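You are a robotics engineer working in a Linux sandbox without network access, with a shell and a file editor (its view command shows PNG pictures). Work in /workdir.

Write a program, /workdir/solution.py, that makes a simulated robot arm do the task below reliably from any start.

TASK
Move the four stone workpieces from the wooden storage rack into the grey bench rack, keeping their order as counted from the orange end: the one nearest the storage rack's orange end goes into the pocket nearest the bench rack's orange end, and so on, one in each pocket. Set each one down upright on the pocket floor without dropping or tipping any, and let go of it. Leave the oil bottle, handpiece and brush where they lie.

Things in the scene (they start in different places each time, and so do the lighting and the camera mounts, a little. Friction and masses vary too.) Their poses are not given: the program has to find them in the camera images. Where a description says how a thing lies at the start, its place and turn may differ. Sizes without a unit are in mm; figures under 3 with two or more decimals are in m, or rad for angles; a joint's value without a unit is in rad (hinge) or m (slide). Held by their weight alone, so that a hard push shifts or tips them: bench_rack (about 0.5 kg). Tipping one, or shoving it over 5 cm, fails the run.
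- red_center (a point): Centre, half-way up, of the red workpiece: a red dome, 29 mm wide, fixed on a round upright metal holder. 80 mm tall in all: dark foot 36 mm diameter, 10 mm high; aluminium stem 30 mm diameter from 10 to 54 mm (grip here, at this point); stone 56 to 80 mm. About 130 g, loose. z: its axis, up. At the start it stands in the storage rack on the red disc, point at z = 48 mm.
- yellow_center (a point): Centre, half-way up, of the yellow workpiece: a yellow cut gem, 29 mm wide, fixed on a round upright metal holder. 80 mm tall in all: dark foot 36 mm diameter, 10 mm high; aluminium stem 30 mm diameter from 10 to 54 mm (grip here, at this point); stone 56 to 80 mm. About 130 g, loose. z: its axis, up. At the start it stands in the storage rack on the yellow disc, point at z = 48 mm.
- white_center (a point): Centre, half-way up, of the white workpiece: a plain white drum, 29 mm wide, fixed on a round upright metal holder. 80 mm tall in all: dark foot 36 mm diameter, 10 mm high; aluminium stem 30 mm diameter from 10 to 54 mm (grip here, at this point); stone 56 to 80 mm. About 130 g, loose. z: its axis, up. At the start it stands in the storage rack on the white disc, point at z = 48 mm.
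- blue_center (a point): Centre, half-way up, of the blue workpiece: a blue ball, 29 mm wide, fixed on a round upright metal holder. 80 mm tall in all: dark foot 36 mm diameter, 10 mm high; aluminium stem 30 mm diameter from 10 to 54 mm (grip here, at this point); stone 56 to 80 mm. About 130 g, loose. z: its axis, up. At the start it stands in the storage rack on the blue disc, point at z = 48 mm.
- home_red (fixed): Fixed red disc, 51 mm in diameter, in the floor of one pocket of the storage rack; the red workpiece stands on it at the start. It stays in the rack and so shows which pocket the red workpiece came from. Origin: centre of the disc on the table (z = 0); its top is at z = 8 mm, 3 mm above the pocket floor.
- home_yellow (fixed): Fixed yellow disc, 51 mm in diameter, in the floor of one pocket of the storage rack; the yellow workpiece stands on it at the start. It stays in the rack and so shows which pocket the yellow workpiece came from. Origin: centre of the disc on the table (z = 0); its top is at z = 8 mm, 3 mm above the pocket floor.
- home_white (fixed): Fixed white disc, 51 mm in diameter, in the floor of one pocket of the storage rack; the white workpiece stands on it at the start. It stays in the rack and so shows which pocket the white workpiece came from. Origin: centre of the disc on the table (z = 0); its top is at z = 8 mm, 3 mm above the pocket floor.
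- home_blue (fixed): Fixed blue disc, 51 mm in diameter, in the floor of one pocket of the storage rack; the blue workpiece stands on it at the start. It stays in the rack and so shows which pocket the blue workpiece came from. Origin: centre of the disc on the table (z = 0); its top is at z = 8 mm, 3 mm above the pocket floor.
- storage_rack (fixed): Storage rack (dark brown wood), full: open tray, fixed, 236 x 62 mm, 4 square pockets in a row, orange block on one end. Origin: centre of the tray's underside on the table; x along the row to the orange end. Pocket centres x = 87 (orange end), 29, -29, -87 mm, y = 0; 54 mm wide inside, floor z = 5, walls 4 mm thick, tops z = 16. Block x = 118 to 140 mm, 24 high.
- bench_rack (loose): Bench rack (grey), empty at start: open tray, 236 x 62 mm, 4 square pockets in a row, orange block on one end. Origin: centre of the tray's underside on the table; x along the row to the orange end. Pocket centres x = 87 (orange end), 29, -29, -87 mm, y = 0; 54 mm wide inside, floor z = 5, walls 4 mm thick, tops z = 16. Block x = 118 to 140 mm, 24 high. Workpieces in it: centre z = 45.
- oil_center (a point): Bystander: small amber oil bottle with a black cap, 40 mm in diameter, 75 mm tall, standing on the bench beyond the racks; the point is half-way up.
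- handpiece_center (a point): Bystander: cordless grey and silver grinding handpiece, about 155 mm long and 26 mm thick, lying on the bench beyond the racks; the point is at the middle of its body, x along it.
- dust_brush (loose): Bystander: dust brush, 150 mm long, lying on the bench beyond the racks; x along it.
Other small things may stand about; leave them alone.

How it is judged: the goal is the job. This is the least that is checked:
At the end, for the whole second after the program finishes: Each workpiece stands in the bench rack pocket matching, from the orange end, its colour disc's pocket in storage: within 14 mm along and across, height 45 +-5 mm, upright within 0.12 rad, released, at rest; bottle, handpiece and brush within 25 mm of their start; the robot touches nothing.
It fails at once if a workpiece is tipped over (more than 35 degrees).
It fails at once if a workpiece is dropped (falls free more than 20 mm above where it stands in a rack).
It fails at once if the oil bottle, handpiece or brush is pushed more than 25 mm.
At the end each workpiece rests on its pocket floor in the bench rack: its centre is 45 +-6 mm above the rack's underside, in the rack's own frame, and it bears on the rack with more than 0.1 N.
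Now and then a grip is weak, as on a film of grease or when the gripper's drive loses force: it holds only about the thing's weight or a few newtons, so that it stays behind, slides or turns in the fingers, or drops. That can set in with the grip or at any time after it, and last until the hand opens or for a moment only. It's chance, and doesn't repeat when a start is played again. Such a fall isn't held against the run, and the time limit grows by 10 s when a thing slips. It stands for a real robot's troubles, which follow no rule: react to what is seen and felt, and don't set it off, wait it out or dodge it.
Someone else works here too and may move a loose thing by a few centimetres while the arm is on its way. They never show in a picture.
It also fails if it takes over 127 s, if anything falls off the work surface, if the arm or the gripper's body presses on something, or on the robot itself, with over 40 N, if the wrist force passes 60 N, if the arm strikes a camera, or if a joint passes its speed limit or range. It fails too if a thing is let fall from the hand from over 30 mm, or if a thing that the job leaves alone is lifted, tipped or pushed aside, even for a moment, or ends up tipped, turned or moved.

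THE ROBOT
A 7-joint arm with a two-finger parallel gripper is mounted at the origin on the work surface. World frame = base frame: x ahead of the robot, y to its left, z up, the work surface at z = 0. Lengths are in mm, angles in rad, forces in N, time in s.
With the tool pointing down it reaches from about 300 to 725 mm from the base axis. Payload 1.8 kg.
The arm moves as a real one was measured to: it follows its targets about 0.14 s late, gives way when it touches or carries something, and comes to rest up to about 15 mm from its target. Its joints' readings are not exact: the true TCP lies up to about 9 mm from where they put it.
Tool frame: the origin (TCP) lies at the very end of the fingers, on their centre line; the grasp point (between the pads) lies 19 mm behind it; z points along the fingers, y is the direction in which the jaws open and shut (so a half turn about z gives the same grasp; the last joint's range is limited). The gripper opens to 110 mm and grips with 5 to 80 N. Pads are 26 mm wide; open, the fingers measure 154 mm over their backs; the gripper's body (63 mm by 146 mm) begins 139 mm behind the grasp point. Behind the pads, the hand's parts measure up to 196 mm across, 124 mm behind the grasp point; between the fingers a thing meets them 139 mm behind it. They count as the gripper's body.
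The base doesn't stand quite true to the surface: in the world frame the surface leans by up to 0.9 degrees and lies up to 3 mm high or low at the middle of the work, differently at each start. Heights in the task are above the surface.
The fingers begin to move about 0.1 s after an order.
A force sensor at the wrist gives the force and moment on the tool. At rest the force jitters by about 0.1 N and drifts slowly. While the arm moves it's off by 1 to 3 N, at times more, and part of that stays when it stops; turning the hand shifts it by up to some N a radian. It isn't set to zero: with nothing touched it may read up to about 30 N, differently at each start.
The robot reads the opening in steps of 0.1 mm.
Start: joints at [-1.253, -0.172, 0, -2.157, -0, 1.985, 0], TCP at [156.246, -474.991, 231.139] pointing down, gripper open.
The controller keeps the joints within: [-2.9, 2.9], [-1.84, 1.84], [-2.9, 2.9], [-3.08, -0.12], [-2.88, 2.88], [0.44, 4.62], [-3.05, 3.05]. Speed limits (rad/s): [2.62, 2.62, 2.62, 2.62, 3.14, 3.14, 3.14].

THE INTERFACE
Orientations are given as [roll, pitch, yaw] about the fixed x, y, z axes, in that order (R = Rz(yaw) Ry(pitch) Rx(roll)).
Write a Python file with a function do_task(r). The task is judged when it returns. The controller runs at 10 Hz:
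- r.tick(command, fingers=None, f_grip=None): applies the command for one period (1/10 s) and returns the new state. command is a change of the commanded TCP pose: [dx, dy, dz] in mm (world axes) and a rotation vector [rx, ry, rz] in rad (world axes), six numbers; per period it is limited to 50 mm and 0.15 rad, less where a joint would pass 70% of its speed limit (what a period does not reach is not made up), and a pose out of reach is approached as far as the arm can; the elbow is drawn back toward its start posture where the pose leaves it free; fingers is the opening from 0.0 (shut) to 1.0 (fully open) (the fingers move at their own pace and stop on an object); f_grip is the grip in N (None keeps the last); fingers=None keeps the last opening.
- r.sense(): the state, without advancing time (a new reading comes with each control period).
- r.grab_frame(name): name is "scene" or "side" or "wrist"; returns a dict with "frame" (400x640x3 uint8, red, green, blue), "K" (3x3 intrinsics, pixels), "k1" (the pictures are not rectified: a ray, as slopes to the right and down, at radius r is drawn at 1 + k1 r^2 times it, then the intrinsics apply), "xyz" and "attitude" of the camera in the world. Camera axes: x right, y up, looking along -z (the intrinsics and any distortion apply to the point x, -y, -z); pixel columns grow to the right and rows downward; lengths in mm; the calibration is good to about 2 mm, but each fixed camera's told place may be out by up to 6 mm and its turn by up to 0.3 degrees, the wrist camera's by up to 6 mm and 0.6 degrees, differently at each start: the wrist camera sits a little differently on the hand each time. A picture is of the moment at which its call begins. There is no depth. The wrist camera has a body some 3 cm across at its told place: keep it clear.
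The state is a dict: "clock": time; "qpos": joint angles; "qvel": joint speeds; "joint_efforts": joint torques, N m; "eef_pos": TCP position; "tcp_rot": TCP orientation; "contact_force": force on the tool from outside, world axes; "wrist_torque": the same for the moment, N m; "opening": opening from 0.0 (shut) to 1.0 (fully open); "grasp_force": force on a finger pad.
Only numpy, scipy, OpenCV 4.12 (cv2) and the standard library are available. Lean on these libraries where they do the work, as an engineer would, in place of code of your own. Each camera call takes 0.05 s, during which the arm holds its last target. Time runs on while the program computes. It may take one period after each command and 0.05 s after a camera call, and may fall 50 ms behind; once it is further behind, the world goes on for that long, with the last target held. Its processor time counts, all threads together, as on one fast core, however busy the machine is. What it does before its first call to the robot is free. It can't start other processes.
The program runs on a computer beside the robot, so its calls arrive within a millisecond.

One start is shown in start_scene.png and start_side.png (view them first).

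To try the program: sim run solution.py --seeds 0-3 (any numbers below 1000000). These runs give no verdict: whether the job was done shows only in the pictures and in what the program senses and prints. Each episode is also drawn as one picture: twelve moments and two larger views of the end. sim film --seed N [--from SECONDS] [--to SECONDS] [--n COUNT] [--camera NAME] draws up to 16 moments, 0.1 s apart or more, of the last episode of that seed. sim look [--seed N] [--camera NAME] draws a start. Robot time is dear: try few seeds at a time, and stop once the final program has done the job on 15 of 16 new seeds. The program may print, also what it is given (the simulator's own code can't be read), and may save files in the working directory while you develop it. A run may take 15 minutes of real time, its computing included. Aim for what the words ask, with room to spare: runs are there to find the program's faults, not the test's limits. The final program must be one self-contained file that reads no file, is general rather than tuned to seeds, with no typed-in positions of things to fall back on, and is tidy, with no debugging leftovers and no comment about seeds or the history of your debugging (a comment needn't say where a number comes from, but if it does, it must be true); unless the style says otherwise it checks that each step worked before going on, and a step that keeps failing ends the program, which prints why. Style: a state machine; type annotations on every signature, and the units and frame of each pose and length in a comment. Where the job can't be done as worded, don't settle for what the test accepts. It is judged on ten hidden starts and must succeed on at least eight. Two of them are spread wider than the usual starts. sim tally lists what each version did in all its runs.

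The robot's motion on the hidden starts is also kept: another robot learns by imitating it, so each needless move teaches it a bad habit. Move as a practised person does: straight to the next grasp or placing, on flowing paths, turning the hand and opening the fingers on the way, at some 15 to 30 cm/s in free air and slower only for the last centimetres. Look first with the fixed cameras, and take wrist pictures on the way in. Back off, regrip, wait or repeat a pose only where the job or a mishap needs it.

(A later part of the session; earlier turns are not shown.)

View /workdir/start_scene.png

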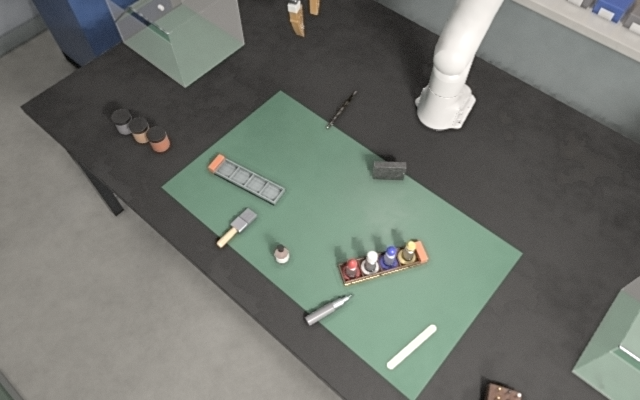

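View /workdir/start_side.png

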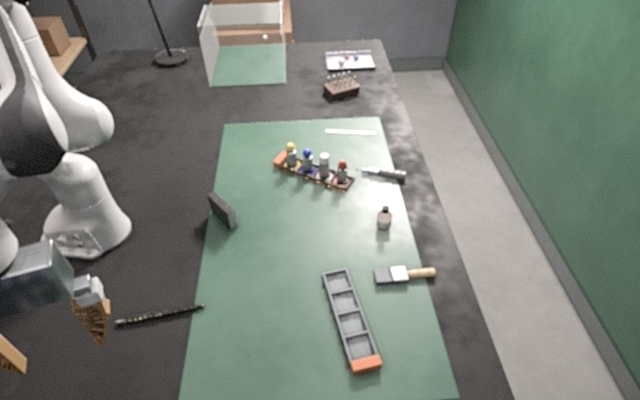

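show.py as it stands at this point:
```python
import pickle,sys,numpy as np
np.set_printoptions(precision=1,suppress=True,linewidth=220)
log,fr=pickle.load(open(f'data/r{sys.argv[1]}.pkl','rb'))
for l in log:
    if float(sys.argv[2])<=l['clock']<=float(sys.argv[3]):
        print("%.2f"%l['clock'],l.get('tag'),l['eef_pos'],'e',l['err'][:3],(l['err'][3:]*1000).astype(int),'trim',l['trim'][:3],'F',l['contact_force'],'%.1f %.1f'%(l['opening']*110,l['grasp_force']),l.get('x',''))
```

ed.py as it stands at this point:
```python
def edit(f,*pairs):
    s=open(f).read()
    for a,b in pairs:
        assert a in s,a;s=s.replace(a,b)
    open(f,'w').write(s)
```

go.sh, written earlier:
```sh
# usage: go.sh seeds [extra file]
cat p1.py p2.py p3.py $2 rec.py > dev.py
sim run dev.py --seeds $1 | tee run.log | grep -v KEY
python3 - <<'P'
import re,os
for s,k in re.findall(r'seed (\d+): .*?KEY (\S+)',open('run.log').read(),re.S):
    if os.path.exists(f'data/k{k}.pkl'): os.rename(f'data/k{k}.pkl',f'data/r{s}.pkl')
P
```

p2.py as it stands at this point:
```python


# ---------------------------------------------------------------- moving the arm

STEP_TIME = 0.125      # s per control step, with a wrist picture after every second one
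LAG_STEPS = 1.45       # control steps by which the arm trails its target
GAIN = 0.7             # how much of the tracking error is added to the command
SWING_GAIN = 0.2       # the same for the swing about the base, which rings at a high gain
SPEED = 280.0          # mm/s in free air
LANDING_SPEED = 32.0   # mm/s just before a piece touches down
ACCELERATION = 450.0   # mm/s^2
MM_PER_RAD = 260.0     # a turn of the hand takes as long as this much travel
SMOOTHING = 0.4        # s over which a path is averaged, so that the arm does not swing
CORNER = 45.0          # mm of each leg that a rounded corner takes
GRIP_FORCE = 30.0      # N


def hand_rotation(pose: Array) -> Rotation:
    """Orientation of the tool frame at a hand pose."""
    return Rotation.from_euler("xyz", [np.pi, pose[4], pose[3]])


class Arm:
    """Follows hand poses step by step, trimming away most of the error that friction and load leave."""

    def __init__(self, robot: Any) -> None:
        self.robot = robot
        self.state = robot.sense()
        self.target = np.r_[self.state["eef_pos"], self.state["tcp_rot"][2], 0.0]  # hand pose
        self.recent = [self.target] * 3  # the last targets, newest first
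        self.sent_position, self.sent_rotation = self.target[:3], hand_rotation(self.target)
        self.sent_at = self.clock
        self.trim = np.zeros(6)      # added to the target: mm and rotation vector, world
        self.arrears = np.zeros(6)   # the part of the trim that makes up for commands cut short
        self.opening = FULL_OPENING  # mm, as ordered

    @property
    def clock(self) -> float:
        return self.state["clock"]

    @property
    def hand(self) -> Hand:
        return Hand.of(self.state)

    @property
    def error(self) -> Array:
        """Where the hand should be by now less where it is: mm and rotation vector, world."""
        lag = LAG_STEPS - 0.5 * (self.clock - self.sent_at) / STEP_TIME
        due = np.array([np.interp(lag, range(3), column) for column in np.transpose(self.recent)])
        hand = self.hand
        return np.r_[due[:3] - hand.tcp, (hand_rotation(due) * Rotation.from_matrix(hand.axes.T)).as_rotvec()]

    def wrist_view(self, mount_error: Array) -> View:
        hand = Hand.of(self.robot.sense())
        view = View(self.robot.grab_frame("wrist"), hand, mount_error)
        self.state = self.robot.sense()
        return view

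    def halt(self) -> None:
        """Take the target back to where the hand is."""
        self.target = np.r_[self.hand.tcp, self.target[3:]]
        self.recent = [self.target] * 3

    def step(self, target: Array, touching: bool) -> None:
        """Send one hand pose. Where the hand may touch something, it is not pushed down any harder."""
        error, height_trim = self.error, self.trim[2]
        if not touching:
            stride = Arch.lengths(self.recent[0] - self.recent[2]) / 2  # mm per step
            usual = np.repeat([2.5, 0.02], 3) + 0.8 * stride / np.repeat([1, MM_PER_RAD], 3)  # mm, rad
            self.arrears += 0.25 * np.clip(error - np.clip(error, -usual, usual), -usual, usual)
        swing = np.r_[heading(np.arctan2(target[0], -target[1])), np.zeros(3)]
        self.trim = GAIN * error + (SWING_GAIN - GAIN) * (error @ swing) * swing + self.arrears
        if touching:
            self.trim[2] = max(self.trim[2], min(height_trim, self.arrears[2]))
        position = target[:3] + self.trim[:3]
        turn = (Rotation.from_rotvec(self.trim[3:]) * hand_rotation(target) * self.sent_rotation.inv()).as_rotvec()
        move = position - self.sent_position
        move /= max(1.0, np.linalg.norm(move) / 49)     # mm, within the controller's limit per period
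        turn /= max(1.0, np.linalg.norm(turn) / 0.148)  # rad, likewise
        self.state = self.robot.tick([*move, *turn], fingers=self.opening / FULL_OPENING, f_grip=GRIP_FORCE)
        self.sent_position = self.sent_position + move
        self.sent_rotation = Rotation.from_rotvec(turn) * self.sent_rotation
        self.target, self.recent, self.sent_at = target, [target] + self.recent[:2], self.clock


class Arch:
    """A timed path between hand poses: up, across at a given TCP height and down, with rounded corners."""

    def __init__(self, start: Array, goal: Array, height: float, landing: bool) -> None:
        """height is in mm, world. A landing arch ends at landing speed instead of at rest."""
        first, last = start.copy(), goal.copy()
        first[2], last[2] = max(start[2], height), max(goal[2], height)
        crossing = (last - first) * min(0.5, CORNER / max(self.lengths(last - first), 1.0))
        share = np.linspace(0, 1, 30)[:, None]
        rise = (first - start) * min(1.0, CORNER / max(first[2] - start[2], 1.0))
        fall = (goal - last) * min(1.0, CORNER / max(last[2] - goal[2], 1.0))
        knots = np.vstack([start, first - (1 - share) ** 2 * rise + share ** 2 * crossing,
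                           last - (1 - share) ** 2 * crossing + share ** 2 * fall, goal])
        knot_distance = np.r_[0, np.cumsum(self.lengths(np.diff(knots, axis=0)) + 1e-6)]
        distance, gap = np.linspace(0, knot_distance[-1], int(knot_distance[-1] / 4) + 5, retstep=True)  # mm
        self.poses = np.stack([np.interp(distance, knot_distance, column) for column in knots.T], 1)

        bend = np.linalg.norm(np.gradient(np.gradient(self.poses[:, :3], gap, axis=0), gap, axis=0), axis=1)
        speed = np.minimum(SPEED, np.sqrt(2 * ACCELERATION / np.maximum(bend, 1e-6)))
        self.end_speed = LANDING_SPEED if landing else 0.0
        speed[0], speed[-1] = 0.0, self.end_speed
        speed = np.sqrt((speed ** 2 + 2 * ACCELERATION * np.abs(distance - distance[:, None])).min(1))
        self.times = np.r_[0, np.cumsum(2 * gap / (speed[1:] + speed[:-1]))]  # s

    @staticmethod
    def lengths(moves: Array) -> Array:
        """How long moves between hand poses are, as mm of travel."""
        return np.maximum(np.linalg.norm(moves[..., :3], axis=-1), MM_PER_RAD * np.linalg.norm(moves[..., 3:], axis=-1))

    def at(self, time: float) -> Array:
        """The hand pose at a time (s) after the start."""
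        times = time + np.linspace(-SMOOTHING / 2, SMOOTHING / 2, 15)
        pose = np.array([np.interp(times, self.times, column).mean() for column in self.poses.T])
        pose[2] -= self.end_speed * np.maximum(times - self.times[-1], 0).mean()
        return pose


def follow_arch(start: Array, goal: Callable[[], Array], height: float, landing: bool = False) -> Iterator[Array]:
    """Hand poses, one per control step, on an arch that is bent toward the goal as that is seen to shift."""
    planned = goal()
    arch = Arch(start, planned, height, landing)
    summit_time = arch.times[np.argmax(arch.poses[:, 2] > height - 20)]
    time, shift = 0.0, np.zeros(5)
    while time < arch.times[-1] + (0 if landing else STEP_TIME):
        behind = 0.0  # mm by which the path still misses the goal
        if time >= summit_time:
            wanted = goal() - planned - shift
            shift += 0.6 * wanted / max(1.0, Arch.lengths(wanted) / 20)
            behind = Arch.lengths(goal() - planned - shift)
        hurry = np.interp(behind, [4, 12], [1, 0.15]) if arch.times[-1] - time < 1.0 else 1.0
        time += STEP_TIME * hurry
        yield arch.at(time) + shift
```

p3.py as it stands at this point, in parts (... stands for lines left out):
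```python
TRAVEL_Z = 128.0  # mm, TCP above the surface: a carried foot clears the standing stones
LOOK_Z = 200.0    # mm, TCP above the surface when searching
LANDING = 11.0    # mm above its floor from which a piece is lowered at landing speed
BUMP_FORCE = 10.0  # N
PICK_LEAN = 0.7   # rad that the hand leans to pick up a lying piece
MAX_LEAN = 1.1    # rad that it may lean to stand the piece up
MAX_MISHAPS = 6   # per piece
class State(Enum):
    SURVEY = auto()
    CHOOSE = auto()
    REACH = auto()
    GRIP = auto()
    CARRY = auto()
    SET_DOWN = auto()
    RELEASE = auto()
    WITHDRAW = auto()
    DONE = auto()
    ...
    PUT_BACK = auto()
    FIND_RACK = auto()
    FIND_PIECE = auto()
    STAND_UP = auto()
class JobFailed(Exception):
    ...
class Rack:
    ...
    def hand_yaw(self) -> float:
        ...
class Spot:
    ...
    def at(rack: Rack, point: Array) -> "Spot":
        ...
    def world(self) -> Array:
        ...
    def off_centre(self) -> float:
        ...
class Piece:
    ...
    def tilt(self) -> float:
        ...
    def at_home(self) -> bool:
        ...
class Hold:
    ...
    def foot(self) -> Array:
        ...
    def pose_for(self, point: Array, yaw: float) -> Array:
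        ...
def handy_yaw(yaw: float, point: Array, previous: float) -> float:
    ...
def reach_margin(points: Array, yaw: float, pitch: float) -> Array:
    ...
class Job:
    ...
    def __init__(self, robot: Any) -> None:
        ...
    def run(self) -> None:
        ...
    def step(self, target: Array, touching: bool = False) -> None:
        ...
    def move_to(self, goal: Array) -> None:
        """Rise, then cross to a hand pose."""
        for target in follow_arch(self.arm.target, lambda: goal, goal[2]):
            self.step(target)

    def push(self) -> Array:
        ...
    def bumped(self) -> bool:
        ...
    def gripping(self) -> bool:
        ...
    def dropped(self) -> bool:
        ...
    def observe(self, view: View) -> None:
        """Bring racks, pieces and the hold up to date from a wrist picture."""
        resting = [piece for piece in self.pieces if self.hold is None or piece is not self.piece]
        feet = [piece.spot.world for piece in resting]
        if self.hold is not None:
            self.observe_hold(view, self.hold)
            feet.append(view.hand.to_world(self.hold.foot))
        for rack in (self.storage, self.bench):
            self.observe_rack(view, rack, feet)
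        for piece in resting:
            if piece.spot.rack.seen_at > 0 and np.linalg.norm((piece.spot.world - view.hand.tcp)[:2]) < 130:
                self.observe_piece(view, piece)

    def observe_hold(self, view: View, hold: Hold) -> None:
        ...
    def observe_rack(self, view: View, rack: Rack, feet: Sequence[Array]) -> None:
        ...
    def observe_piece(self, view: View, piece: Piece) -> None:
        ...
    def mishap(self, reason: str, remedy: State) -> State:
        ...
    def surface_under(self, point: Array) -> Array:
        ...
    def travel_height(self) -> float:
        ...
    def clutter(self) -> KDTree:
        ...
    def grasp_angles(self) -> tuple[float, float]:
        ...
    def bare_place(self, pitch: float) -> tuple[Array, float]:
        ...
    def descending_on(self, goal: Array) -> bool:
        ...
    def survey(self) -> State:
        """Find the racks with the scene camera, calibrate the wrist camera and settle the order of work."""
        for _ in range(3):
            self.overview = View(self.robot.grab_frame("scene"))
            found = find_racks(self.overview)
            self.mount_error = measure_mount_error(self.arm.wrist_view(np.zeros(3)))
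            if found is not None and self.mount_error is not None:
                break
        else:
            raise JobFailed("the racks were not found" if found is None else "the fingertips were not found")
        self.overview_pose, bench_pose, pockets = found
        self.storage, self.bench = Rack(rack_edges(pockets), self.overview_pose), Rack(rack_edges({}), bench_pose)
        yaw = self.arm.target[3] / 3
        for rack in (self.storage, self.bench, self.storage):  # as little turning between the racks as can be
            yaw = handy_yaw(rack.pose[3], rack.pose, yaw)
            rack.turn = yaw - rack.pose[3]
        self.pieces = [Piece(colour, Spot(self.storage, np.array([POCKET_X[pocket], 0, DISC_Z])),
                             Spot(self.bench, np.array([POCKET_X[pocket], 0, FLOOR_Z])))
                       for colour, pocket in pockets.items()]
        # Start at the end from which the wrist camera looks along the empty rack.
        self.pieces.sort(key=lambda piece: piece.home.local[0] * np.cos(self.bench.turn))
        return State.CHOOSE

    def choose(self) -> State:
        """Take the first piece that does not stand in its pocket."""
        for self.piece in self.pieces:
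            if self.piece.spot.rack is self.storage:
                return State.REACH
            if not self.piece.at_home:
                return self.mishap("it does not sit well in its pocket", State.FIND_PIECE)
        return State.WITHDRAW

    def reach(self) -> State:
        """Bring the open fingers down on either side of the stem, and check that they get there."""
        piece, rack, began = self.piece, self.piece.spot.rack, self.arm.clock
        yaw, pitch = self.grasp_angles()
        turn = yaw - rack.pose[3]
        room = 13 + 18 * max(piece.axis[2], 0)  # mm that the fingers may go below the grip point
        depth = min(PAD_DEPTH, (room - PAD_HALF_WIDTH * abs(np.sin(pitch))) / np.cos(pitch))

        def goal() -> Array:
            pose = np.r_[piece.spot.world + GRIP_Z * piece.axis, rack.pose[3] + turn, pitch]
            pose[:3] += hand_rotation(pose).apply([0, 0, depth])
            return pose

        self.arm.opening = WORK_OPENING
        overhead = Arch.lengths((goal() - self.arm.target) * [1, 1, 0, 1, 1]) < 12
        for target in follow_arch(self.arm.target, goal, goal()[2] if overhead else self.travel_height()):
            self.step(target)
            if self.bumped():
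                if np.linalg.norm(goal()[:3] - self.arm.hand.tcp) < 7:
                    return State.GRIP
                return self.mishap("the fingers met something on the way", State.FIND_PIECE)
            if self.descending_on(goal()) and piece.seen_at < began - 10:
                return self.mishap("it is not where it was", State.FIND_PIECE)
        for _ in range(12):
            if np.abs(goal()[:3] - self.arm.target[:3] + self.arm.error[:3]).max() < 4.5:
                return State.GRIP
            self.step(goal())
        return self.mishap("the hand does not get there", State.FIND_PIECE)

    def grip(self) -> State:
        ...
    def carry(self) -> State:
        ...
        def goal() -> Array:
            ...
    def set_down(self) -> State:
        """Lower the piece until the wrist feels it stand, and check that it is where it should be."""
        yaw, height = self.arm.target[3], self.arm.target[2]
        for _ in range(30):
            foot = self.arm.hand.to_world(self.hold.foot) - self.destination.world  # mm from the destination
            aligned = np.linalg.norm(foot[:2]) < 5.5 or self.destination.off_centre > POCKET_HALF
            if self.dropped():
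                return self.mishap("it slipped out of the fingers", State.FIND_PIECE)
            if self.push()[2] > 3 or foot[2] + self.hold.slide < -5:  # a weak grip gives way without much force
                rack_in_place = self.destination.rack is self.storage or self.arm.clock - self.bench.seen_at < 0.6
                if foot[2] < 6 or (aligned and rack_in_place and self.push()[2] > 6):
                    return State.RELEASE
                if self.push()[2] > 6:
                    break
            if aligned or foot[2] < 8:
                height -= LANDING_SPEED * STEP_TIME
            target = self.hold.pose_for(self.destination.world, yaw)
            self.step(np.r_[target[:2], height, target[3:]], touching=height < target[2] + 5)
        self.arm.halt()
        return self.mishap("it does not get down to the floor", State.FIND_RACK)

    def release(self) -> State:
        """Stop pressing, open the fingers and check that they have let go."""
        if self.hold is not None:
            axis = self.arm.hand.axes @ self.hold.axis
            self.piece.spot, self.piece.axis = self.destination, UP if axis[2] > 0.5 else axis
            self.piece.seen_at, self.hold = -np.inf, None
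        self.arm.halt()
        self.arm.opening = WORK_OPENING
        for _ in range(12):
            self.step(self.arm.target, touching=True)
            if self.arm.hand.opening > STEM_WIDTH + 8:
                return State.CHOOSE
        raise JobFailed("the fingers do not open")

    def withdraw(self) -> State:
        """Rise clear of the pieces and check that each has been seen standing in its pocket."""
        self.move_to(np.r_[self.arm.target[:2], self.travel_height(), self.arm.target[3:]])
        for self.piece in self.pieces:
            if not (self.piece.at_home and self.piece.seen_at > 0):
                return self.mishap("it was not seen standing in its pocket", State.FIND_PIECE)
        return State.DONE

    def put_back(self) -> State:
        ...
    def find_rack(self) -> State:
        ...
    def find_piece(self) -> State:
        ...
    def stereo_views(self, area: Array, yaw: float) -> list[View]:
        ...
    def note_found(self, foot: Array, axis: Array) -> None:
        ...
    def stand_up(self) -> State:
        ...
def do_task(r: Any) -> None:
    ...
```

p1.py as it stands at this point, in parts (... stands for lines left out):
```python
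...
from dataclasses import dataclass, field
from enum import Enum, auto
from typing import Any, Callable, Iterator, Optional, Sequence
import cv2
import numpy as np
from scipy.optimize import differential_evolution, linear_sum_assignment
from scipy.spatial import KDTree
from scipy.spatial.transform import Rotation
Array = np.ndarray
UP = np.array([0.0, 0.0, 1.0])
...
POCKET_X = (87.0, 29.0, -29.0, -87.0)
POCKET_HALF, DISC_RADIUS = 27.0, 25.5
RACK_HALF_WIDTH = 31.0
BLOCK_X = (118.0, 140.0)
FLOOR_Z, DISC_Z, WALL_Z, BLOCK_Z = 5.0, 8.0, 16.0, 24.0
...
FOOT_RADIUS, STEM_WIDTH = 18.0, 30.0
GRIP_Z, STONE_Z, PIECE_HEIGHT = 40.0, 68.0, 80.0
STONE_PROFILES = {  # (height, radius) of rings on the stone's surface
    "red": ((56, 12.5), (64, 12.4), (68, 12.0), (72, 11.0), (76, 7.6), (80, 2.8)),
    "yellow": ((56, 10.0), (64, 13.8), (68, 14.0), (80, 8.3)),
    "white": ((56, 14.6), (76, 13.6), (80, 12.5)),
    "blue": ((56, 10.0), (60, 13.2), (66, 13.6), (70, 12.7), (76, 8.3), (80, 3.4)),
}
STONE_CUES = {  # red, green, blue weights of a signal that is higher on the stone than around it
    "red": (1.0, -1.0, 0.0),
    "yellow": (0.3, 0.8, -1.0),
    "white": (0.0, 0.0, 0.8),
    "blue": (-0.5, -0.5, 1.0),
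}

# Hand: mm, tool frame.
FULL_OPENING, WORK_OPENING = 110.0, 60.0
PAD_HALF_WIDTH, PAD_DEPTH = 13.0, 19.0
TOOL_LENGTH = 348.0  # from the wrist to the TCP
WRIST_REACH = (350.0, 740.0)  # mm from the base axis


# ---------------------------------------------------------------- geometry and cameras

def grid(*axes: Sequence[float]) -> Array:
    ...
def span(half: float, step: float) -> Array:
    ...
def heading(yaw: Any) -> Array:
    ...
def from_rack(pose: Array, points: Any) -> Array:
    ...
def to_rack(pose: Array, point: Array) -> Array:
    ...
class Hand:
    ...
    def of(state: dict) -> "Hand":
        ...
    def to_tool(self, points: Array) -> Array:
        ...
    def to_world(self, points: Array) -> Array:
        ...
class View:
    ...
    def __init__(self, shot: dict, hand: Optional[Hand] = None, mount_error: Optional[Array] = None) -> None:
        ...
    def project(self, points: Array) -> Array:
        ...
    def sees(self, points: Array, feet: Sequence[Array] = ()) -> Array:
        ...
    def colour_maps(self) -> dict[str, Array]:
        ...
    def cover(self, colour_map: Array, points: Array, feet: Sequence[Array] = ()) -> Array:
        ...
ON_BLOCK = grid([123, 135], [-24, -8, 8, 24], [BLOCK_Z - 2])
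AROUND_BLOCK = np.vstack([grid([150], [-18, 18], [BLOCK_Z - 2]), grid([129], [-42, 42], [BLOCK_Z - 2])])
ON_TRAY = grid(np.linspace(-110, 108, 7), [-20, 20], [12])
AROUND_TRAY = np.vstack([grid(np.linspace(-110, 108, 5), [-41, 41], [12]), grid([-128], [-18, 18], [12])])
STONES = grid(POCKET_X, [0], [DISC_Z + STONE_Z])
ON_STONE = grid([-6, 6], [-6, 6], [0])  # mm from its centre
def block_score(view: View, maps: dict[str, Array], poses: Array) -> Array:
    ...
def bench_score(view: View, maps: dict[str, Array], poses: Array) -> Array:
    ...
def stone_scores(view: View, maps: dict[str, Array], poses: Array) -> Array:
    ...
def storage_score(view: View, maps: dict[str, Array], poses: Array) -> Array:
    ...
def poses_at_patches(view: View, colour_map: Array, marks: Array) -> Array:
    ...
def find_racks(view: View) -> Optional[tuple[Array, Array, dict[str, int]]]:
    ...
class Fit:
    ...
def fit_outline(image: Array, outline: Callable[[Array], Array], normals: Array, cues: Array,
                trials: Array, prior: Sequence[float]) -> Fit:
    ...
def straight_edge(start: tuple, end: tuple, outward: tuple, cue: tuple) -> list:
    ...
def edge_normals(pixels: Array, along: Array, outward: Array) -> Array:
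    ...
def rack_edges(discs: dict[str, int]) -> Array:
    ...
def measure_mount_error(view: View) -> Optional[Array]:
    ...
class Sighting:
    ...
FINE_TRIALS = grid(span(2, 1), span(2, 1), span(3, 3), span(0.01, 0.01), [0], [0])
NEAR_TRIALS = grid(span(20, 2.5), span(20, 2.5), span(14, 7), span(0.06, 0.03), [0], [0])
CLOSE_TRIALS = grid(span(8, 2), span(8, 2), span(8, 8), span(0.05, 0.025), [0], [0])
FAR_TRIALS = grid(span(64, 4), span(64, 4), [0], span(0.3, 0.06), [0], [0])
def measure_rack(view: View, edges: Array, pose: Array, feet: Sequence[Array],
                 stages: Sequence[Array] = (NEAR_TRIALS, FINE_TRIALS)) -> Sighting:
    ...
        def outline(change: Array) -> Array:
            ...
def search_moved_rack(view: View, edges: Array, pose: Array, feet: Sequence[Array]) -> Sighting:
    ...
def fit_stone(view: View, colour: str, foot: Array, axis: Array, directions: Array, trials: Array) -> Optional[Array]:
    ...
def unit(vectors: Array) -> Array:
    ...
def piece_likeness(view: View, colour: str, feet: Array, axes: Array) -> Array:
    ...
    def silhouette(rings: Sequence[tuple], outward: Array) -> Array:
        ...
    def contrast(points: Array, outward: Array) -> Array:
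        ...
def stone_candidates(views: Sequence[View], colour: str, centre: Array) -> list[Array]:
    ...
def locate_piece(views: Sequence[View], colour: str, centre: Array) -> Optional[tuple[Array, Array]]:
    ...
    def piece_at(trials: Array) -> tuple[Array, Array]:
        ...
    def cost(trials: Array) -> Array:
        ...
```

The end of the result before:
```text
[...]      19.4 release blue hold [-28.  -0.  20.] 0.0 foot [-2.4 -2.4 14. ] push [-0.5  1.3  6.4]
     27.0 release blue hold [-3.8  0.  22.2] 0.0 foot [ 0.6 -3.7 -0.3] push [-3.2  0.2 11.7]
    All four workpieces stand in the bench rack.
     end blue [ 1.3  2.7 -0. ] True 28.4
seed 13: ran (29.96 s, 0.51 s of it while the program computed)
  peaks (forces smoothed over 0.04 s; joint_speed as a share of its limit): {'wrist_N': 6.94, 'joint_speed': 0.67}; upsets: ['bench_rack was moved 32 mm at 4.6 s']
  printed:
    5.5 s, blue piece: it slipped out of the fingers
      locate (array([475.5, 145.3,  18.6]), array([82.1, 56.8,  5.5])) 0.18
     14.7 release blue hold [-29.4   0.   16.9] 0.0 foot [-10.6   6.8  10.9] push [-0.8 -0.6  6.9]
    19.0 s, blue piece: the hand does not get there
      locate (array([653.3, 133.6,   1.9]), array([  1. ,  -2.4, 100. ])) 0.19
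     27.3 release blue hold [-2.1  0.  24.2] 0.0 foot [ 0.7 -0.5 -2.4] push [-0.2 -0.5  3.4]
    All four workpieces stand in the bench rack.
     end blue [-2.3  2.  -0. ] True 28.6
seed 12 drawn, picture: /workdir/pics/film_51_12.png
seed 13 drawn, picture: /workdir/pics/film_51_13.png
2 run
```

```bash
cd /workdir; python3 show.py 13 12.4 19.1 | awk 'NR%2==0'; echo; python3 show.py 11 13.4 18.8| awk 'NR%2==0'; python3 show.py 12 13 20| awk 'NR%2==0'; sim film --seed 12 --from 14 --to 22 --n 12 --camera side
```

```text
12.58 stand_up [598.7 152.6 146.5] e [-10.6  -1.7   3.5] [-21  12  -3] trim [-0.1  0.1  0. ] F [-1.1  9.5  1.5] 26.8 30.0 
12.83 stand_up [617.7 149.7 141.9] e [-0.9 -5.2  8. ] [ -9 -16  -3] trim [-0.1  0.1  0. ] F [-0.4 10.3  1. ] 26.8 30.0 
13.08 stand_up [631.8 146.6 144.4] e [11.8 -8.2  4.6] [ 36 -70  -1] trim [-0.1  0.1  0. ] F [-0.9  8.8  3. ] 26.8 30.0 
13.33 stand_up [643.3 141.4 134.8] e [19.2 -7.2 -0.9] [ 66 -82   4] trim [-0.1  0.1  0. ] F [-1.4  9.5  3.2] 26.8 30.0 
13.58 stand_up [644.6 137.1  88. ] e [25.  -4.6  8.9] [ 74 -96  -2] trim [1.9 0.1 0. ] F [-1.8  9.3 -1.3] 26.8 30.0 
13.83 stand_up [654.4 139.9  60.6] e [15.8 -7.5  5.7] [ 72 -89  -1] trim [5.5 0.1 0. ] F [0.4 9.1 0.9] 26.8 30.0 
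14.08 set_down [656.  141.2  51.8] e [14.2 -8.7  1.7] [ 62 -71  -2] trim [ 8.9 -0.7  0. ] F [-1.2  9.8  1.6] 26.8 30.0 
14.33 set_down [657.5 139.2  47.5] e [12.7 -6.7 -2. ] [ 48 -60  -2] trim [10.3 -1.4  0. ] F [-1.5  9.3  4.1] 26.8 30.0 
14.58 set_down [660.6 140.4  47.3] e [ 9.6 -7.9 -9.8] [ 45 -54  -2] trim [10.3 -1.4  0. ] F [-1.5  8.9  7.1] 26.8 30.0 
14.83 release [661.4 141.4  47.2] e [-0.1 -0.6 -0.1] [ 43 -50   0] trim [10.3 -1.4  0. ] F [-1.3  7.6  6.9] 26.8 30.0 
15.08 reach [655.4 149.   42.8] e [ 6.  -8.3  4.2] [ 50 -59  -9] trim [10.5 -2.1  0.1] F [-1.7  9.8  2.2] 59.6 0.0 
15.33 reach [659.9 148.3  56.9] e [ 1.5 -7.6  3.1] [ 47 -42  -5] trim [10.7 -2.8  0.1] F [-0.7  9.6  2.8] 60.0 0.0 
15.58 reach [661.8 144.5  92.4] e [-0.5 -3.9 -0.2] [ 47 -50  -5] trim [10.7 -2.8  0.1] F [-0.8  9.5  2. ] 60.0 0.0 
15.83 reach [657.3 140.6 124.6] e [ 2.7 -1.5 -2. ] [ 55 -59  -7] trim [10.7 -2.8  0.1] F [-1.   9.2  4. ] 60.0 0.0 
16.08 reach [646.5 144.9 130.6] e [10.7 -9.1  0.2] [ 25 -33  -7] trim [10.7 -2.8  0.1] F [-0.7  9.7  2.4] 60.0 0.0 
16.33 reach [636.5 148.9 137.3] e [ 19.4 -15.   -6.5] [-20 -11 -11] trim [10.7 -2.8  0.1] F [-0.7 10.   2.9] 60.0 0.0 
16.58 reach [639.6 148.5 131.1] e [ 15.7 -16.   -6.7] [-22  -4   2] trim [10.7 -2.8  0.1] F [0.1 9.4 5.1] 60.0 0.0 
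16.83 reach [644.1 147.9  86.2] e [ 10.2 -16.1   7.7] [-30   1   0] trim [10.7 -2.8  0.1] F [-0.5 10.9  2.1] 60.0 0.0 
17.08 reach [640.8 143.6  48.9] e [ 12.5 -12.3   3. ] [-23 -12   2] trim [10.7 -2.8  0.1] F [-1.  10.   2.3] 60.0 0.0 
17.33 reach [645.2 143.1  32.1] e [  6.7 -12.1  -3.1] [-21  -4   3] trim [10.7 -3.5  0.1] F [ 0.6 10.2  3.2] 60.0 0.0 
17.58 reach [642.1 141.9  24.2] e [  8.9 -10.9  -0.1] [-18  -8   4] trim [11.9 -5.8  0.1] F [-0.6 10.2  2.5] 60.0 0.0 
17.83 reach [643.  141.9  24.4] e [  7.3 -11.1  -0.4] [-19  -5   4] trim [13.2 -7.2  0.1] F [-0.8  9.9  2.9] 60.0 0.0 
18.08 reach [643.5 139.5  24.4] e [ 6.8 -8.9 -0.4] [-17  -5   5] trim [14.5 -8.5  0.1] F [-0.3  9.9  3.3] 60.0 0.0 
18.33 reach [643.8 138.   24.3] e [ 6.6 -7.4 -0.3] [-17  -5   6] trim [15.8 -9.7  0.1] F [-0.4 10.4  2.9] 60.0 0.0 
18.58 reach [643.9 137.1  24.2] e [ 6.5 -6.4 -0.2] [-17  -6   5] trim [ 17.1 -11.    0.1] F [-0.6 10.1  2.8] 60.0 0.0 
18.83 reach [644.  136.   24.1] e [ 6.2 -5.2 -0.2] [-17  -6   5] trim [ 18.3 -12.3   0.1] F [-0.7  9.9  2.8] 60.0 0.0 
19.08 find_piece [644.3 134.8  24.1] e [ 6.  -3.9 -0.1] [-17  -6   5] trim [ 19.6 -13.4   0.1] F [-0.4 10.   3. ] 60.0 0.0 

13.54 stand_up [463.9 334.5 146.5] e [  0.8 -15.7   3.4] [-43 -14  -3] trim [-1.4  1.6  0.9] F [-4.   1.6 -2.3] 26.4 29.1 y[-0.1 -3.9]
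13.79 stand_up [452.6 359.1 144.8] e [  1.8 -10.4   4.8] [-28 -14  -2] trim [-1.4  1.6  0.9] F [-4.4  3.8 -2.2] 26.4 29.1 y[-0.  -3.9]
14.04 stand_up [444.6 375.5 144.3] e [ 0.7 -2.1  3.8] [-7 -6  2] trim [-1.4  1.6  0.9] F [-2.9  3.5 -1.9] 26.4 29.1 y[ 0.  -3.6]
14.29 stand_up [434.6 389.3 136.9] e [3.9 2.7 2.1] [13 -1  2] trim [-1.4  1.6  0.9] F [-3.7  2.1 -2.7] 26.4 29.1 y[ 0.  -3.7]
14.54 stand_up [426.4 397.7  97.3] e [9.3 3.6 7.9] [34 -9 -3] trim [-1.4  1.6  0.9] F [-3.4  0.3 -3.8] 26.4 29.1 y[ 0.  -3.8]
14.79 stand_up [426.1 398.   59.6] e [6.7 4.2 7.5] [ 33 -11  -3] trim [-1.4  1.6  0.9] F [-3.4  2.3 -4.3] 26.4 29.1 y[-0.  -3.8]
15.04 set_down [432.4 403.6  49. ] e [5.  3.5 1.8] [26 -9 -4] trim [-1.4  1.6  0.9] F [-3.4  1.7 -3.8] 26.4 29.1 y[-0. -4.]
15.29 set_down [432.1 410.5  42.4] e [6.9 1.2 1.7] [ 24 -10  -7] trim [-1.4  1.6  0.9] F [-3.6  2.2 -3.7] 26.4 29.1 y[ 0.  -4.2]
15.54 release [433.4 411.1  37.1] e [-1.  -0.7 -0.4] [17 -7 -5] trim [-1.4  1.6  0.9] F [-3.7  2.  -2.4] 26.4 29.1 y[-8.9  3. ]
15.79 reach [431.7 410.8  35.7] e [ 0.7 -0.4  1.1] [20 -8 -5] trim [-1.4  1.6  0.9] F [-3.2  1.8 -2.5] 59.6 0.0 yNone
16.04 reach [433.4 412.2  40.1] e [-2.4 -2.3  7.2] [17  0 -5] trim [-1.4  1.6  0.9] F [-3.   2.8 -4.2] 60.0 0.0 yNone
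16.29 reach [439.1 413.5  72.9] e [-7.3 -2.3  4.8] [30 -6 -8] trim [-1.4  1.6  0.9] F [-2.3  1.  -2.9] 60.0 0.0 yNone
16.54 reach [439.6 409.3 114.7] e [-6.2  3.6  2.3] [45 -5 -6] trim [-1.4  1.6  0.9] F [-3.6 -0.2 -2.4] 60.0 0.0 yNone
16.79 reach [429.7 403.7 124.8] e [3.9 7.5 6. ] [ 51 -15 -14] trim [-1.4  1.6  0.9] F [-4.8  0.7 -3. ] 60.0 0.0 yNone
17.04 reach [425.1 406.8 128.9] e [6.4 4.5 0.4] [  0  -5 -13] trim [-1.4  1.6  0.9] F [-3.3  0.9 -4. ] 60.0 0.0 yNone
17.29 reach [420.1 405.5 133.4] e [10.9  6.4 -2.9] [-23  -6 -10] trim [-1.4  1.6  0.9] F [-3.8  1.8 -0.9] 60.0 0.0 yNone
17.54 reach [423.5 412.  112.3] e [ 5.6 -2.   3.7] [-50  -4  -6] trim [-1.4  1.6  0.9] F [-2.3  4.1 -1.3] 60.0 0.0 yNone
17.79 reach [422.6 410.7  64.8] e [6.5 0.1 6.8] [-42 -18  -6] trim [-1.4  1.6  0.9] F [-1.4  3.  -1.3] 60.0 0.1 yNone
18.04 reach [425.4 411.6  34. ] e [ 4.  -1.1  1. ] [-41 -17  -5] trim [-1.4  1.6  0.9] F [-3.3  2.3 -3.5] 60.0 0.0 yNone
18.29 reach [426.1 411.9  20.9] e [ 3.8 -1.   0.9] [-40 -18  -4] trim [-1.4  1.6  0.9] F [-3.7  2.6 -3.1] 60.0 0.0 yNone
18.54 grip [426.4 412.3  19.8] e [ 3.2 -1.6  0.3] [-40 -15  -5] trim [-1.4  1.6  0.9] F [-2.9  2.6 -2.2] 34.2 0.2 yNone
18.79 find_piece [426.6 412.3  19.8] e [ 3.2 -1.5  0.4] [-39 -15  -5] trim [-1.2  1.6  0.9] F [-3.2  3.2 -2.7] 0.5 0.1 yNone
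13.12 reach [420.3 -80.3 176.9] e [ 3.8 -0.6  2.1] [ 6  0 17] trim [ 0.  -1.1  0. ] F [ 1.6  7.  -1.6] 60.0 0.0 S 0.98/148 B 1.00/133 b[ 0.5 -0.2]
13.37 reach [426.8 -72.5 168.1] e [ 2.6 -1.4  2.8] [ 0  0 18] trim [ 0.  -1.1  0. ] F [ 2.9  7.  -1.5] 60.0 0.0 S 0.99/139 B 0.99/139 b[ 0.3 -0.5]
13.62 reach [433.  -65.4 158.7] e [ 1.6 -1.3  3.6] [ 0  2 19] trim [ 0.  -1.1  0. ] F [ 2.5  6.4 -1.4] 60.0 0.0 S 0.96/66 B 1.00/162 b[ 1.  -1.2]
13.87 reach [439.3 -59.3 150. ] e [ 0.3 -0.7  4.2] [-1  3 19] trim [ 0.  -1.1  0. ] F [2.1 5.8 0.7] 60.0 0.0 S 0.92/33 B 0.94/118 b[ 1.  -1.7]
14.12 reach [447.7 -54.7 145.7] e [-2.6  0.8  0.9] [-4  1 13] trim [ 0.  -1.1  0. ] F [ 3.6  6.5 -0.9] 60.0 0.0 B 0.97/93 b[-0.4 -1.5]
14.37 reach [454.7 -51.6 138.2] e [-4.8  3.7  5.1] [-2  3  0] trim [ 0.  -1.1  0. ] F [ 1.7  4.  -0.7] 60.0 0.0 b[-0.7 -1.6]
14.62 reach [455.4 -49.  114.2] e [-0.9  4.1  9.2] [  5   2 -14] trim [ 0.  -1.1  0. ] F [ 1.9  5.9 -0.1] 60.0 0.0 B 1.00/41 b[-1.1 -2. ]
14.87 reach [452.  -46.7  82.3] e [ 2.4  2.5 -0.1] [14 -5 -1] trim [ 0.  -1.1  0. ] F [0.3 6.1 0.2] 60.0 0.0 B 0.84/25 b[-0.9 -1.4]
15.12 reach [450.1 -46.6  38.1] e [4.7 0.6 4.7] [ 10 -13  -4] trim [ 0.  -1.1  0. ] F [ 1.   6.8 -2.5] 60.0 0.0 bNone
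15.37 reach [446.4 -46.2  15.8] e [ 6.1 -0.3  4.6] [  7 -17  -5] trim [ 0.  -1.1  0. ] F [ 1.5  6.  -2.6] 60.0 0.0 bNone
15.62 grip [451.3 -47.3  18. ] e [1.5 0.4 0.7] [ 7 -8 -4] trim [ 0.5 -1.1  0.1] F [ 1.9  6.2 -1.2] 60.0 0.0 bNone
15.87 stand_up [452.  -47.   18.5] e [1.  0.1 0.1] [ 4 -6 -3] trim [ 0.5 -1.1  0.1] F [ 1.3  6.2 -2. ] 26.1 30.0 bNone
16.12 stand_up [453.9 -47.   21.6] e [-1.8 -0.4  7.9] [ 0  1 -3] trim [ 0.5 -1.1  0.1] F [ 1.6  5.9 -3.8] 26.1 30.0 bNone
16.37 stand_up [457.3 -46.1  57.2] e [-4.3 -0.4  2.3] [-4  0 -5] trim [ 0.5 -1.1  0.1] F [ 2.   6.7 -4.3] 26.1 30.0 bNone
16.62 stand_up [459.3 -51.7 112.6] e [-7.5  5.  -0.4] [17  7 -2] trim [ 0.5 -1.1  0.1] F [ 3.   7.4 -2. ] 26.1 30.0 bNone
16.87 stand_up [453.8 -62.8 143.1] e [-4.6  8.9  3.6] [19 -8 -4] trim [ 0.5 -1.1  0.1] F [ 1.8  5.8 -0.4] 26.1 30.0 bNone S 1.00/46
17.12 stand_up [443.4 -79.2 148. ] e [-3.9  9.1  4.5] [ 25 -17  -2] trim [ 0.5 -1.1  0.1] F [ 1.5  5.2 -2.5] 26.1 30.0 bNone S 0.99/77
17.37 stand_up [431.4 -91.8 150.8] e [-1.7  3.   1.8] [ 24 -19  -1] trim [ 0.5 -1.1  0.1] F [ 1.9  6.2 -2.2] 26.1 30.0 bNone S 0.98/143
17.62 stand_up [ 417.1 -107.9  149.8] e [ 0.5 -0.6  3. ] [ 24 -19   0] trim [ 0.5 -1.1  0.1] F [ 1.5  5.7 -2.6] 26.1 30.0 bNone S 0.91/152
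17.87 stand_up [ 406.7 -123.7  149.9] e [ 1.6 -2.3  0.8] [20 -5 -4] trim [ 0.5 -1.1  0.1] F [ 0.4  6.1 -2.1] 26.1 30.0 bNone S 0.91/120
18.12 stand_up [ 394.5 -142.5  148.4] e [ 3.1  0.2 -1.4] [14  5 -9] trim [ 0.5 -1.1  0.1] F [ 1.2  4.8 -1.6] 26.1 30.0 bNone S 0.89/75
18.37 stand_up [ 388.8 -151.4  112.2] e [4.2 0.5 5.7] [-9  2 -8] trim [ 0.5 -1.1  0.1] F [ 2.5  7.2 -2.9] 26.1 30.0 bNone S 0.88/72
18.62 stand_up [ 387.5 -153.1   73.9] e [4.1 0.1 4.7] [-15  -6   0] trim [ 0.5 -1.1  0.1] F [ 1.   5.2 -2.8] 26.1 30.0 bNone S 0.89/88
18.87 set_down [ 389.2 -152.3   57.7] e [ 3.9 -0.1  2.3] [-11  -7   0] trim [ 0.5 -1.1  0.1] F [ 1.8  6.3 -2.4] 26.1 30.0 bNone S 0.90/90
19.12 set_down [ 389.8 -151.8   51.9] e [3.9 0.  0.1] [-7 -6  0] trim [ 0.5 -1.1  0.1] F [ 1.3  6.  -1.8] 26.1 30.0 bNone S 0.89/87
19.37 set_down [ 391.4 -153.8   49.6] e [ 1.8  2.2 -7. ] [ 1 -2 -2] trim [ 0.5 -1.1  0.1] F [1.1 7.5 4.1] 26.1 30.0 bNone S 0.87/82
19.62 release [ 392.3 -154.8   49. ] e [-0.8  1.4  0.9] [1 0 0] trim [ 0.5 -1.1  0.1] F [ 1.6  6.6 -1.6] 50.0 0.0 S 0.87/78 b[-6.1 -1.7]
19.87 reach [ 391.8 -156.9   48.5] e [-0.   2.1  5.4] [-2  0  4] trim [ 0.5 -1.1  0.1] F [ 1.5  6.  -2.2] 59.9 0.0 S 0.90/75 b[0.3 2.3]
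picture: /workdir/pics/part_0_12.png
```

```bash
cd /workdir; python3 - <<'E'
from ed import edit
s=open('p2.py').read()
a=s.index('class Arm');b=s.index('class Arch');c=s.index('def follow_arch')
s=s[:a]+s[b:c]+s[a:b].rstrip()+'''

    def arch_to(self, goal: Callable[[], Array], height: float, landing: bool = False) -> Iterator[Array]:
        """Hand poses, one per step, on an arch of a height (mm, world) that bends as the goal is seen to shift.

        The pace eases when a joint runs fast, and on the way down until the hand is lined up.
        """
        planned = goal()
        arch = Arch(self.target, planned, height, landing)
        summit_time = arch.times[np.argmax(arch.poses[:, 2] > height - 20)]
        time, shift = 0.0, np.zeros(5)
        while time < arch.times[-1] + (0 if landing else STEP_TIME):
            if time >= summit_time:
                wanted = goal() - planned - shift
                shift += 0.6 * wanted / max(1.0, Arch.lengths(wanted) / 20)
            pace = np.interp(np.abs(self.state["qvel"]).max(), [1.5, 2.0], [1, 0.4])
            if np.linalg.norm((arch.at(time) - planned)[:2]) < 15:
                miss = Arch.lengths(goal() - planned - shift) + max(0, np.linalg.norm(self.error[:2]) - 8)  # mm
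                pace *= np.interp(miss, [4, 12], [1, 0.15]) if time >= summit_time else 1
            time += STEP_TIME * pace
            yield arch.at(time) + shift
'''
open('p2.py','w').write(s)
edit('p2.py',("""        return np.maximum(np.linalg.norm(moves[..., :3], axis=-1), MM_PER_RAD * np.linalg.norm(moves[..., 3:], axis=-1))""",
"""        turn = np.hypot(moves[..., 3], 1.7 * moves[..., 4])  # rad; leaning swings the whole forearm, so it counts more
        return np.maximum(np.linalg.norm(moves[..., :3], axis=-1), MM_PER_RAD * turn)"""),
("0.25 * np.clip(error - np.clip(error, -usual, usual), -usual, usual)","0.3 * np.clip(error - np.clip(error, -usual, usual), -2 * usual, 2 * usual)"))
edit('p3.py',("follow_arch(self.arm.target, ","self.arm.arch_to("),
("""        if self.hold is not None:
            self.observe_hold(view, self.hold)
            feet.append(view.hand.to_world(self.hold.foot))
        for rack in (self.storage, self.bench):
            self.observe_rack(view, rack, feet)
        for piece in resting:
            if piece.spot.rack.seen_at > 0 and np.linalg.norm((piece.spot.world - view.hand.tcp)[:2]) < 130:
""","""        if self.hold is not None:
            self.observe_hold(view, self.hold)
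            self.observe_rack(view, self.bench, [*feet, view.hand.to_world(self.hold.foot)])
            return
        for rack in (self.storage, self.bench):
            self.observe_rack(view, rack, feet)
        for piece in resting:
            nearby = np.linalg.norm((piece.spot.world - view.hand.tcp)[:2]) < 130
            if nearby and piece.spot.rack.seen_at > 0 and view.hand.opening > CLEAR_OPENING:
"""),("STEM_WIDTH + 8","CLEAR_OPENING"),
("""            axis = self.arm.hand.axes @ self.hold.axis
            self.piece.spot, self.piece.axis = self.destination, UP if axis[2] > 0.5 else axis
""","""            foot, axis = self.arm.hand.to_world(self.hold.foot), self.arm.hand.axes @ self.hold.axis
            self.piece.spot = Spot.at(self.destination.rack, np.r_[foot[:2], self.destination.world[2]])
            self.piece.axis = UP if axis[2] > 0.5 else axis
"""),
("""            if self.push()[2] > 3 or foot[2] + self.hold.slide < -5:  # a weak grip gives way without much force
""","""            bottomed = self.arm.hand.tcp[2] - self.destination.world[2] < 15  # a weak grip slides rather than presses
            if self.push()[2] > 3 or (bottomed and foot[2] < -3):
"""),
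("""        for self.piece in self.pieces:
            if self.piece.spot.rack is self.storage:
                return State.REACH
            if not self.piece.at_home:
                return self.mishap("it does not sit well in its pocket", State.FIND_PIECE)
        return State.WITHDRAW
""","""        waiting = [piece for piece in self.pieces if not piece.at_home]
        if not waiting:
            return State.WITHDRAW
        self.piece = waiting[0]
        if self.piece.spot.rack is self.bench:
            return self.mishap("it does not sit well in its pocket", State.FIND_PIECE)
        return State.REACH
"""),
("""        for self.piece in self.pieces:
            if not (self.piece.at_home and self.piece.seen_at > 0):
""","""        for piece in self.pieces:
            if not (piece.at_home and piece.seen_at > 0):
                self.piece = piece
"""),
("        yaw = self.arm.target[3] / 3\n","        yaw = self.arm.target[3] / 3  # between the hand's yaw now and straight ahead\n"))
edit('p1.py',("FULL_OPENING, WORK_OPENING = 110.0, 60.0","FULL_OPENING, WORK_OPENING = 110.0, 60.0\nCLEAR_OPENING = 38.0  # beyond this the pads have let go of a stem"))
E
sh go.sh 4; sh go.sh 7; sh go.sh 14-17
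```

```text
seed 4: ran (31.57 s, 0.07 s of it while the program computed)
  peaks (forces smoothed over 0.04 s; joint_speed as a share of its limit): {'wrist_N': 10.44, 'joint_speed': 0.35}
  printed:
     7.7 release red hold [ 0.2  0.  21.5] 0.0 foot [-0.2 -0.4 -0.6] push [-0.5  0.4  3.8]
     14.8 release yellow hold [-1.2  0.  19.4] 0.0 foot [-0.6 -0.8 -0.6] push [-3.9  0.  16.5]
     21.9 release white hold [-0.4  0.  22. ] 0.0 foot [-0.6 -1.2 -2.4] push [-2.   0.7  7.7]
     28.9 release blue hold [-1.6  0.  22.5] 0.0 foot [-1.3 -1.3 -7.8] push [ 0.3  0.2 -1.1]
    All four workpieces stand in the bench rack.
     end red [ 0.4  0.4 -0. ] True 9.1
     end yellow [-0.1  0.4 -0. ] True 16.1
     end white [0.5 0.1 0. ] True 23.1
     end blue [-1.8 -0.1 -0. ] True 30.1
seed 4 drawn, picture: /workdir/pics/film_52_4.png
1 run
seed 7: ran (32.08 s, 0.18 s of it while the program computed)
  peaks (forces smoothed over 0.04 s; joint_speed as a share of its limit): {'wrist_N': 9.44, 'joint_speed': 0.32}
  printed:
     7.2 release white hold [ 2.4 -0.  22.2] 0.0 foot [ 0.   0.9 -0.2] push [-0.9 -0.6  7.2]
     15.3 release red hold [ 0.3  0.  22.2] 0.0 foot [ 0.2  1.3 -1.1] push [-0.7 -1.3  9.7]
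     22.9 release blue hold [-0.5  0.  21. ] 0.0 foot [ 0.3  1.2 -4.4] push [-1.5 -0.4  8.6]
     29.2 release yellow hold [-1.3  0.  20.5] 0.0 foot [-1.4  2.  -1.2] push [-3.6  0.6 13.4]
    All four workpieces stand in the bench rack.
     end white [ 0.2 -0.2  0. ] True 8.3
     end red [ 0.4 -0.   0. ] True 16.6
     end blue [ 1.6  0.8 -0. ] True 30.6
     end yellow [1.8 1.  0. ] True 30.6
seed 7 drawn, picture: /workdir/pics/film_53_7.png
1 run
seed 14: ran (30.22 s, 0.07 s of it while the program computed)
  peaks (forces smoothed over 0.04 s; joint_speed as a share of its limit): {'wrist_N': 9.68, 'joint_speed': 0.44}
  printed:
     7.1 release blue hold [ 0.7  0.  20.2] 0.0 foot [ 2.3 -2.6 -0.4] push [-1.9 -1.3  8.2]
     13.9 release yellow hold [-2.2  0.  20. ] 0.0 foot [-0.1  1.2 -0.5] push [-1.6  0.   4.6]
     20.7 release white hold [-1.8 -0.  21.6] 0.0 foot [-1.7  1.5 -1.8] push [-2.5 -1.8 10.6]
     27.4 release red hold [-2.3 -0.  21.2] 0.0 foot [-1.   1.6 -2.8] push [-0.8  0.   5.5]
    All four workpieces stand in the bench rack.
     end blue [-3.5 -0.9 -0. ] True 8.3
     end yellow [0.4 1.7 0. ] True 15.3
     end white [-0.4  2.3 -0. ] True 28.9
     end red [-0.5  1.5 -0. ] True 28.9
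seed 15: ran (35.58 s, 0.33 s of it while the program computed)
  peaks (forces smoothed over 0.04 s; joint_speed as a share of its limit): {'wrist_N': 8.31, 'joint_speed': 0.28}
  printed:
     8.3 release white hold [-2.8 -0.  21.3] 0.0 foot [-0.3 -0.6 -5.4] push [-1.3  0.1  5.4]
     15.5 release red hold [ 1.3  0.  18.1] 0.0 foot [-0.4 -0.5  0.3] push [-1.5  0.2  5.9]
     23.0 release blue hold [-1.1  0.  20. ] 0.0 foot [ 0.  -0.4 -0. ] push [-1.4  0.2  6.3]
    27.1 s, yellow piece: the grip gives way as it is lifted
     28.1 release yellow hold [-0.9  0.  18.9] 0.0 foot [ 0.   0.3 -5.7] push [-0.  -0.4  0.1]
     32.9 release yellow hold [-3.4  0.  18.8] 0.0 foot [0.6 0.8 1.3] push [-1.4 -0.1  4.5]
    All four workpieces stand in the bench rack.
     end white [ 2.8 -0.8  0. ] True 24.9
     end red [-1.   0.8 -0. ] True 24.6
     end blue [ 0.4 -1.8 -0. ] True 34.2
     end yellow [ 0.8 -0.1 -0. ] True 34.2
seed 16: ran (27.52 s, 0.12 s of it while the program computed)
  peaks (forces smoothed over 0.04 s; joint_speed as a share of its limit): {'wrist_N': 9.63, 'joint_speed': 0.27}; upsets: ['bench_rack was moved 20 mm at 4.7 s']
  printed:
     7.1 release red hold [-0.   0.  21.6] 0.0 foot [ 1.1 -0.  -1.9] push [-1.1  0.   7.6]
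     13.7 release yellow hold [-1.2 -0.  21.1] 0.0 foot [-0.3  0.8 -0.4] push [-4.2 -0.2 15.8]
     19.6 release blue hold [-1.8 -0.  22.1] 0.0 foot [ 0.2  1.5 -1.9] push [-2.6 -0.6 11.8]
     24.7 release white hold [-0.9 -0.  22.5] 0.0 foot [-1.   2.1 -1.7] push [-4.3  0.6 18.3]
    All four workpieces stand in the bench rack.
     end red [-2.7 -0.7  0. ] True 8.3
     end yellow [ 0.2 -0.  -0. ] True 15.1
     end blue [ 0.4 -0.8  0. ] True 26.1
     end white [ 1.7 -1.3 -0. ] True 26.1
seed 17: ran (32.27 s, 0.12 s of it while the program computed)
  peaks (forces smoothed over 0.04 s; joint_speed as a share of its limit): {'wrist_N': 8.86, 'joint_speed': 0.6}
  printed:
     8.2 release red hold [-0.3  0.  19.5] 0.0 foot [-0.1  0.4 -0.7] push [-1.1  0.1  5.7]
     15.8 release yellow hold [ 0.3  0.  21.9] 0.0 foot [ 0.1 -0.3 -1. ] push [-0.8  0.9  5. ]
     22.8 release white hold [ 0.6  0.  22.2] 0.0 foot [-1.7 -0.6 -2.5] push [-3.1  0.3 15. ]
     29.5 release blue hold [ 1.5  0.  21.8] 0.0 foot [-0.3 -2.   1.4] push [-1.5  0.4  5.7]
    All four workpieces stand in the bench rack.
     end red [ 0.3  0.5 -0. ] True 9.6
     end yellow [-0.7 -0.8 -0. ] True 17.1
     end white [-1.1  0.5  0. ] True 30.9
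     end blue [-2.2 -1.8 -0. ] True 30.9
seed 14 drawn, picture: /workdir/pics/film_57_14.png
seed 15 drawn, picture: /workdir/pics/film_57_15.png
seed 16 drawn, picture: /workdir/pics/film_57_16.png
seed 17 drawn, picture: /workdir/pics/film_57_17.png
4 run
```

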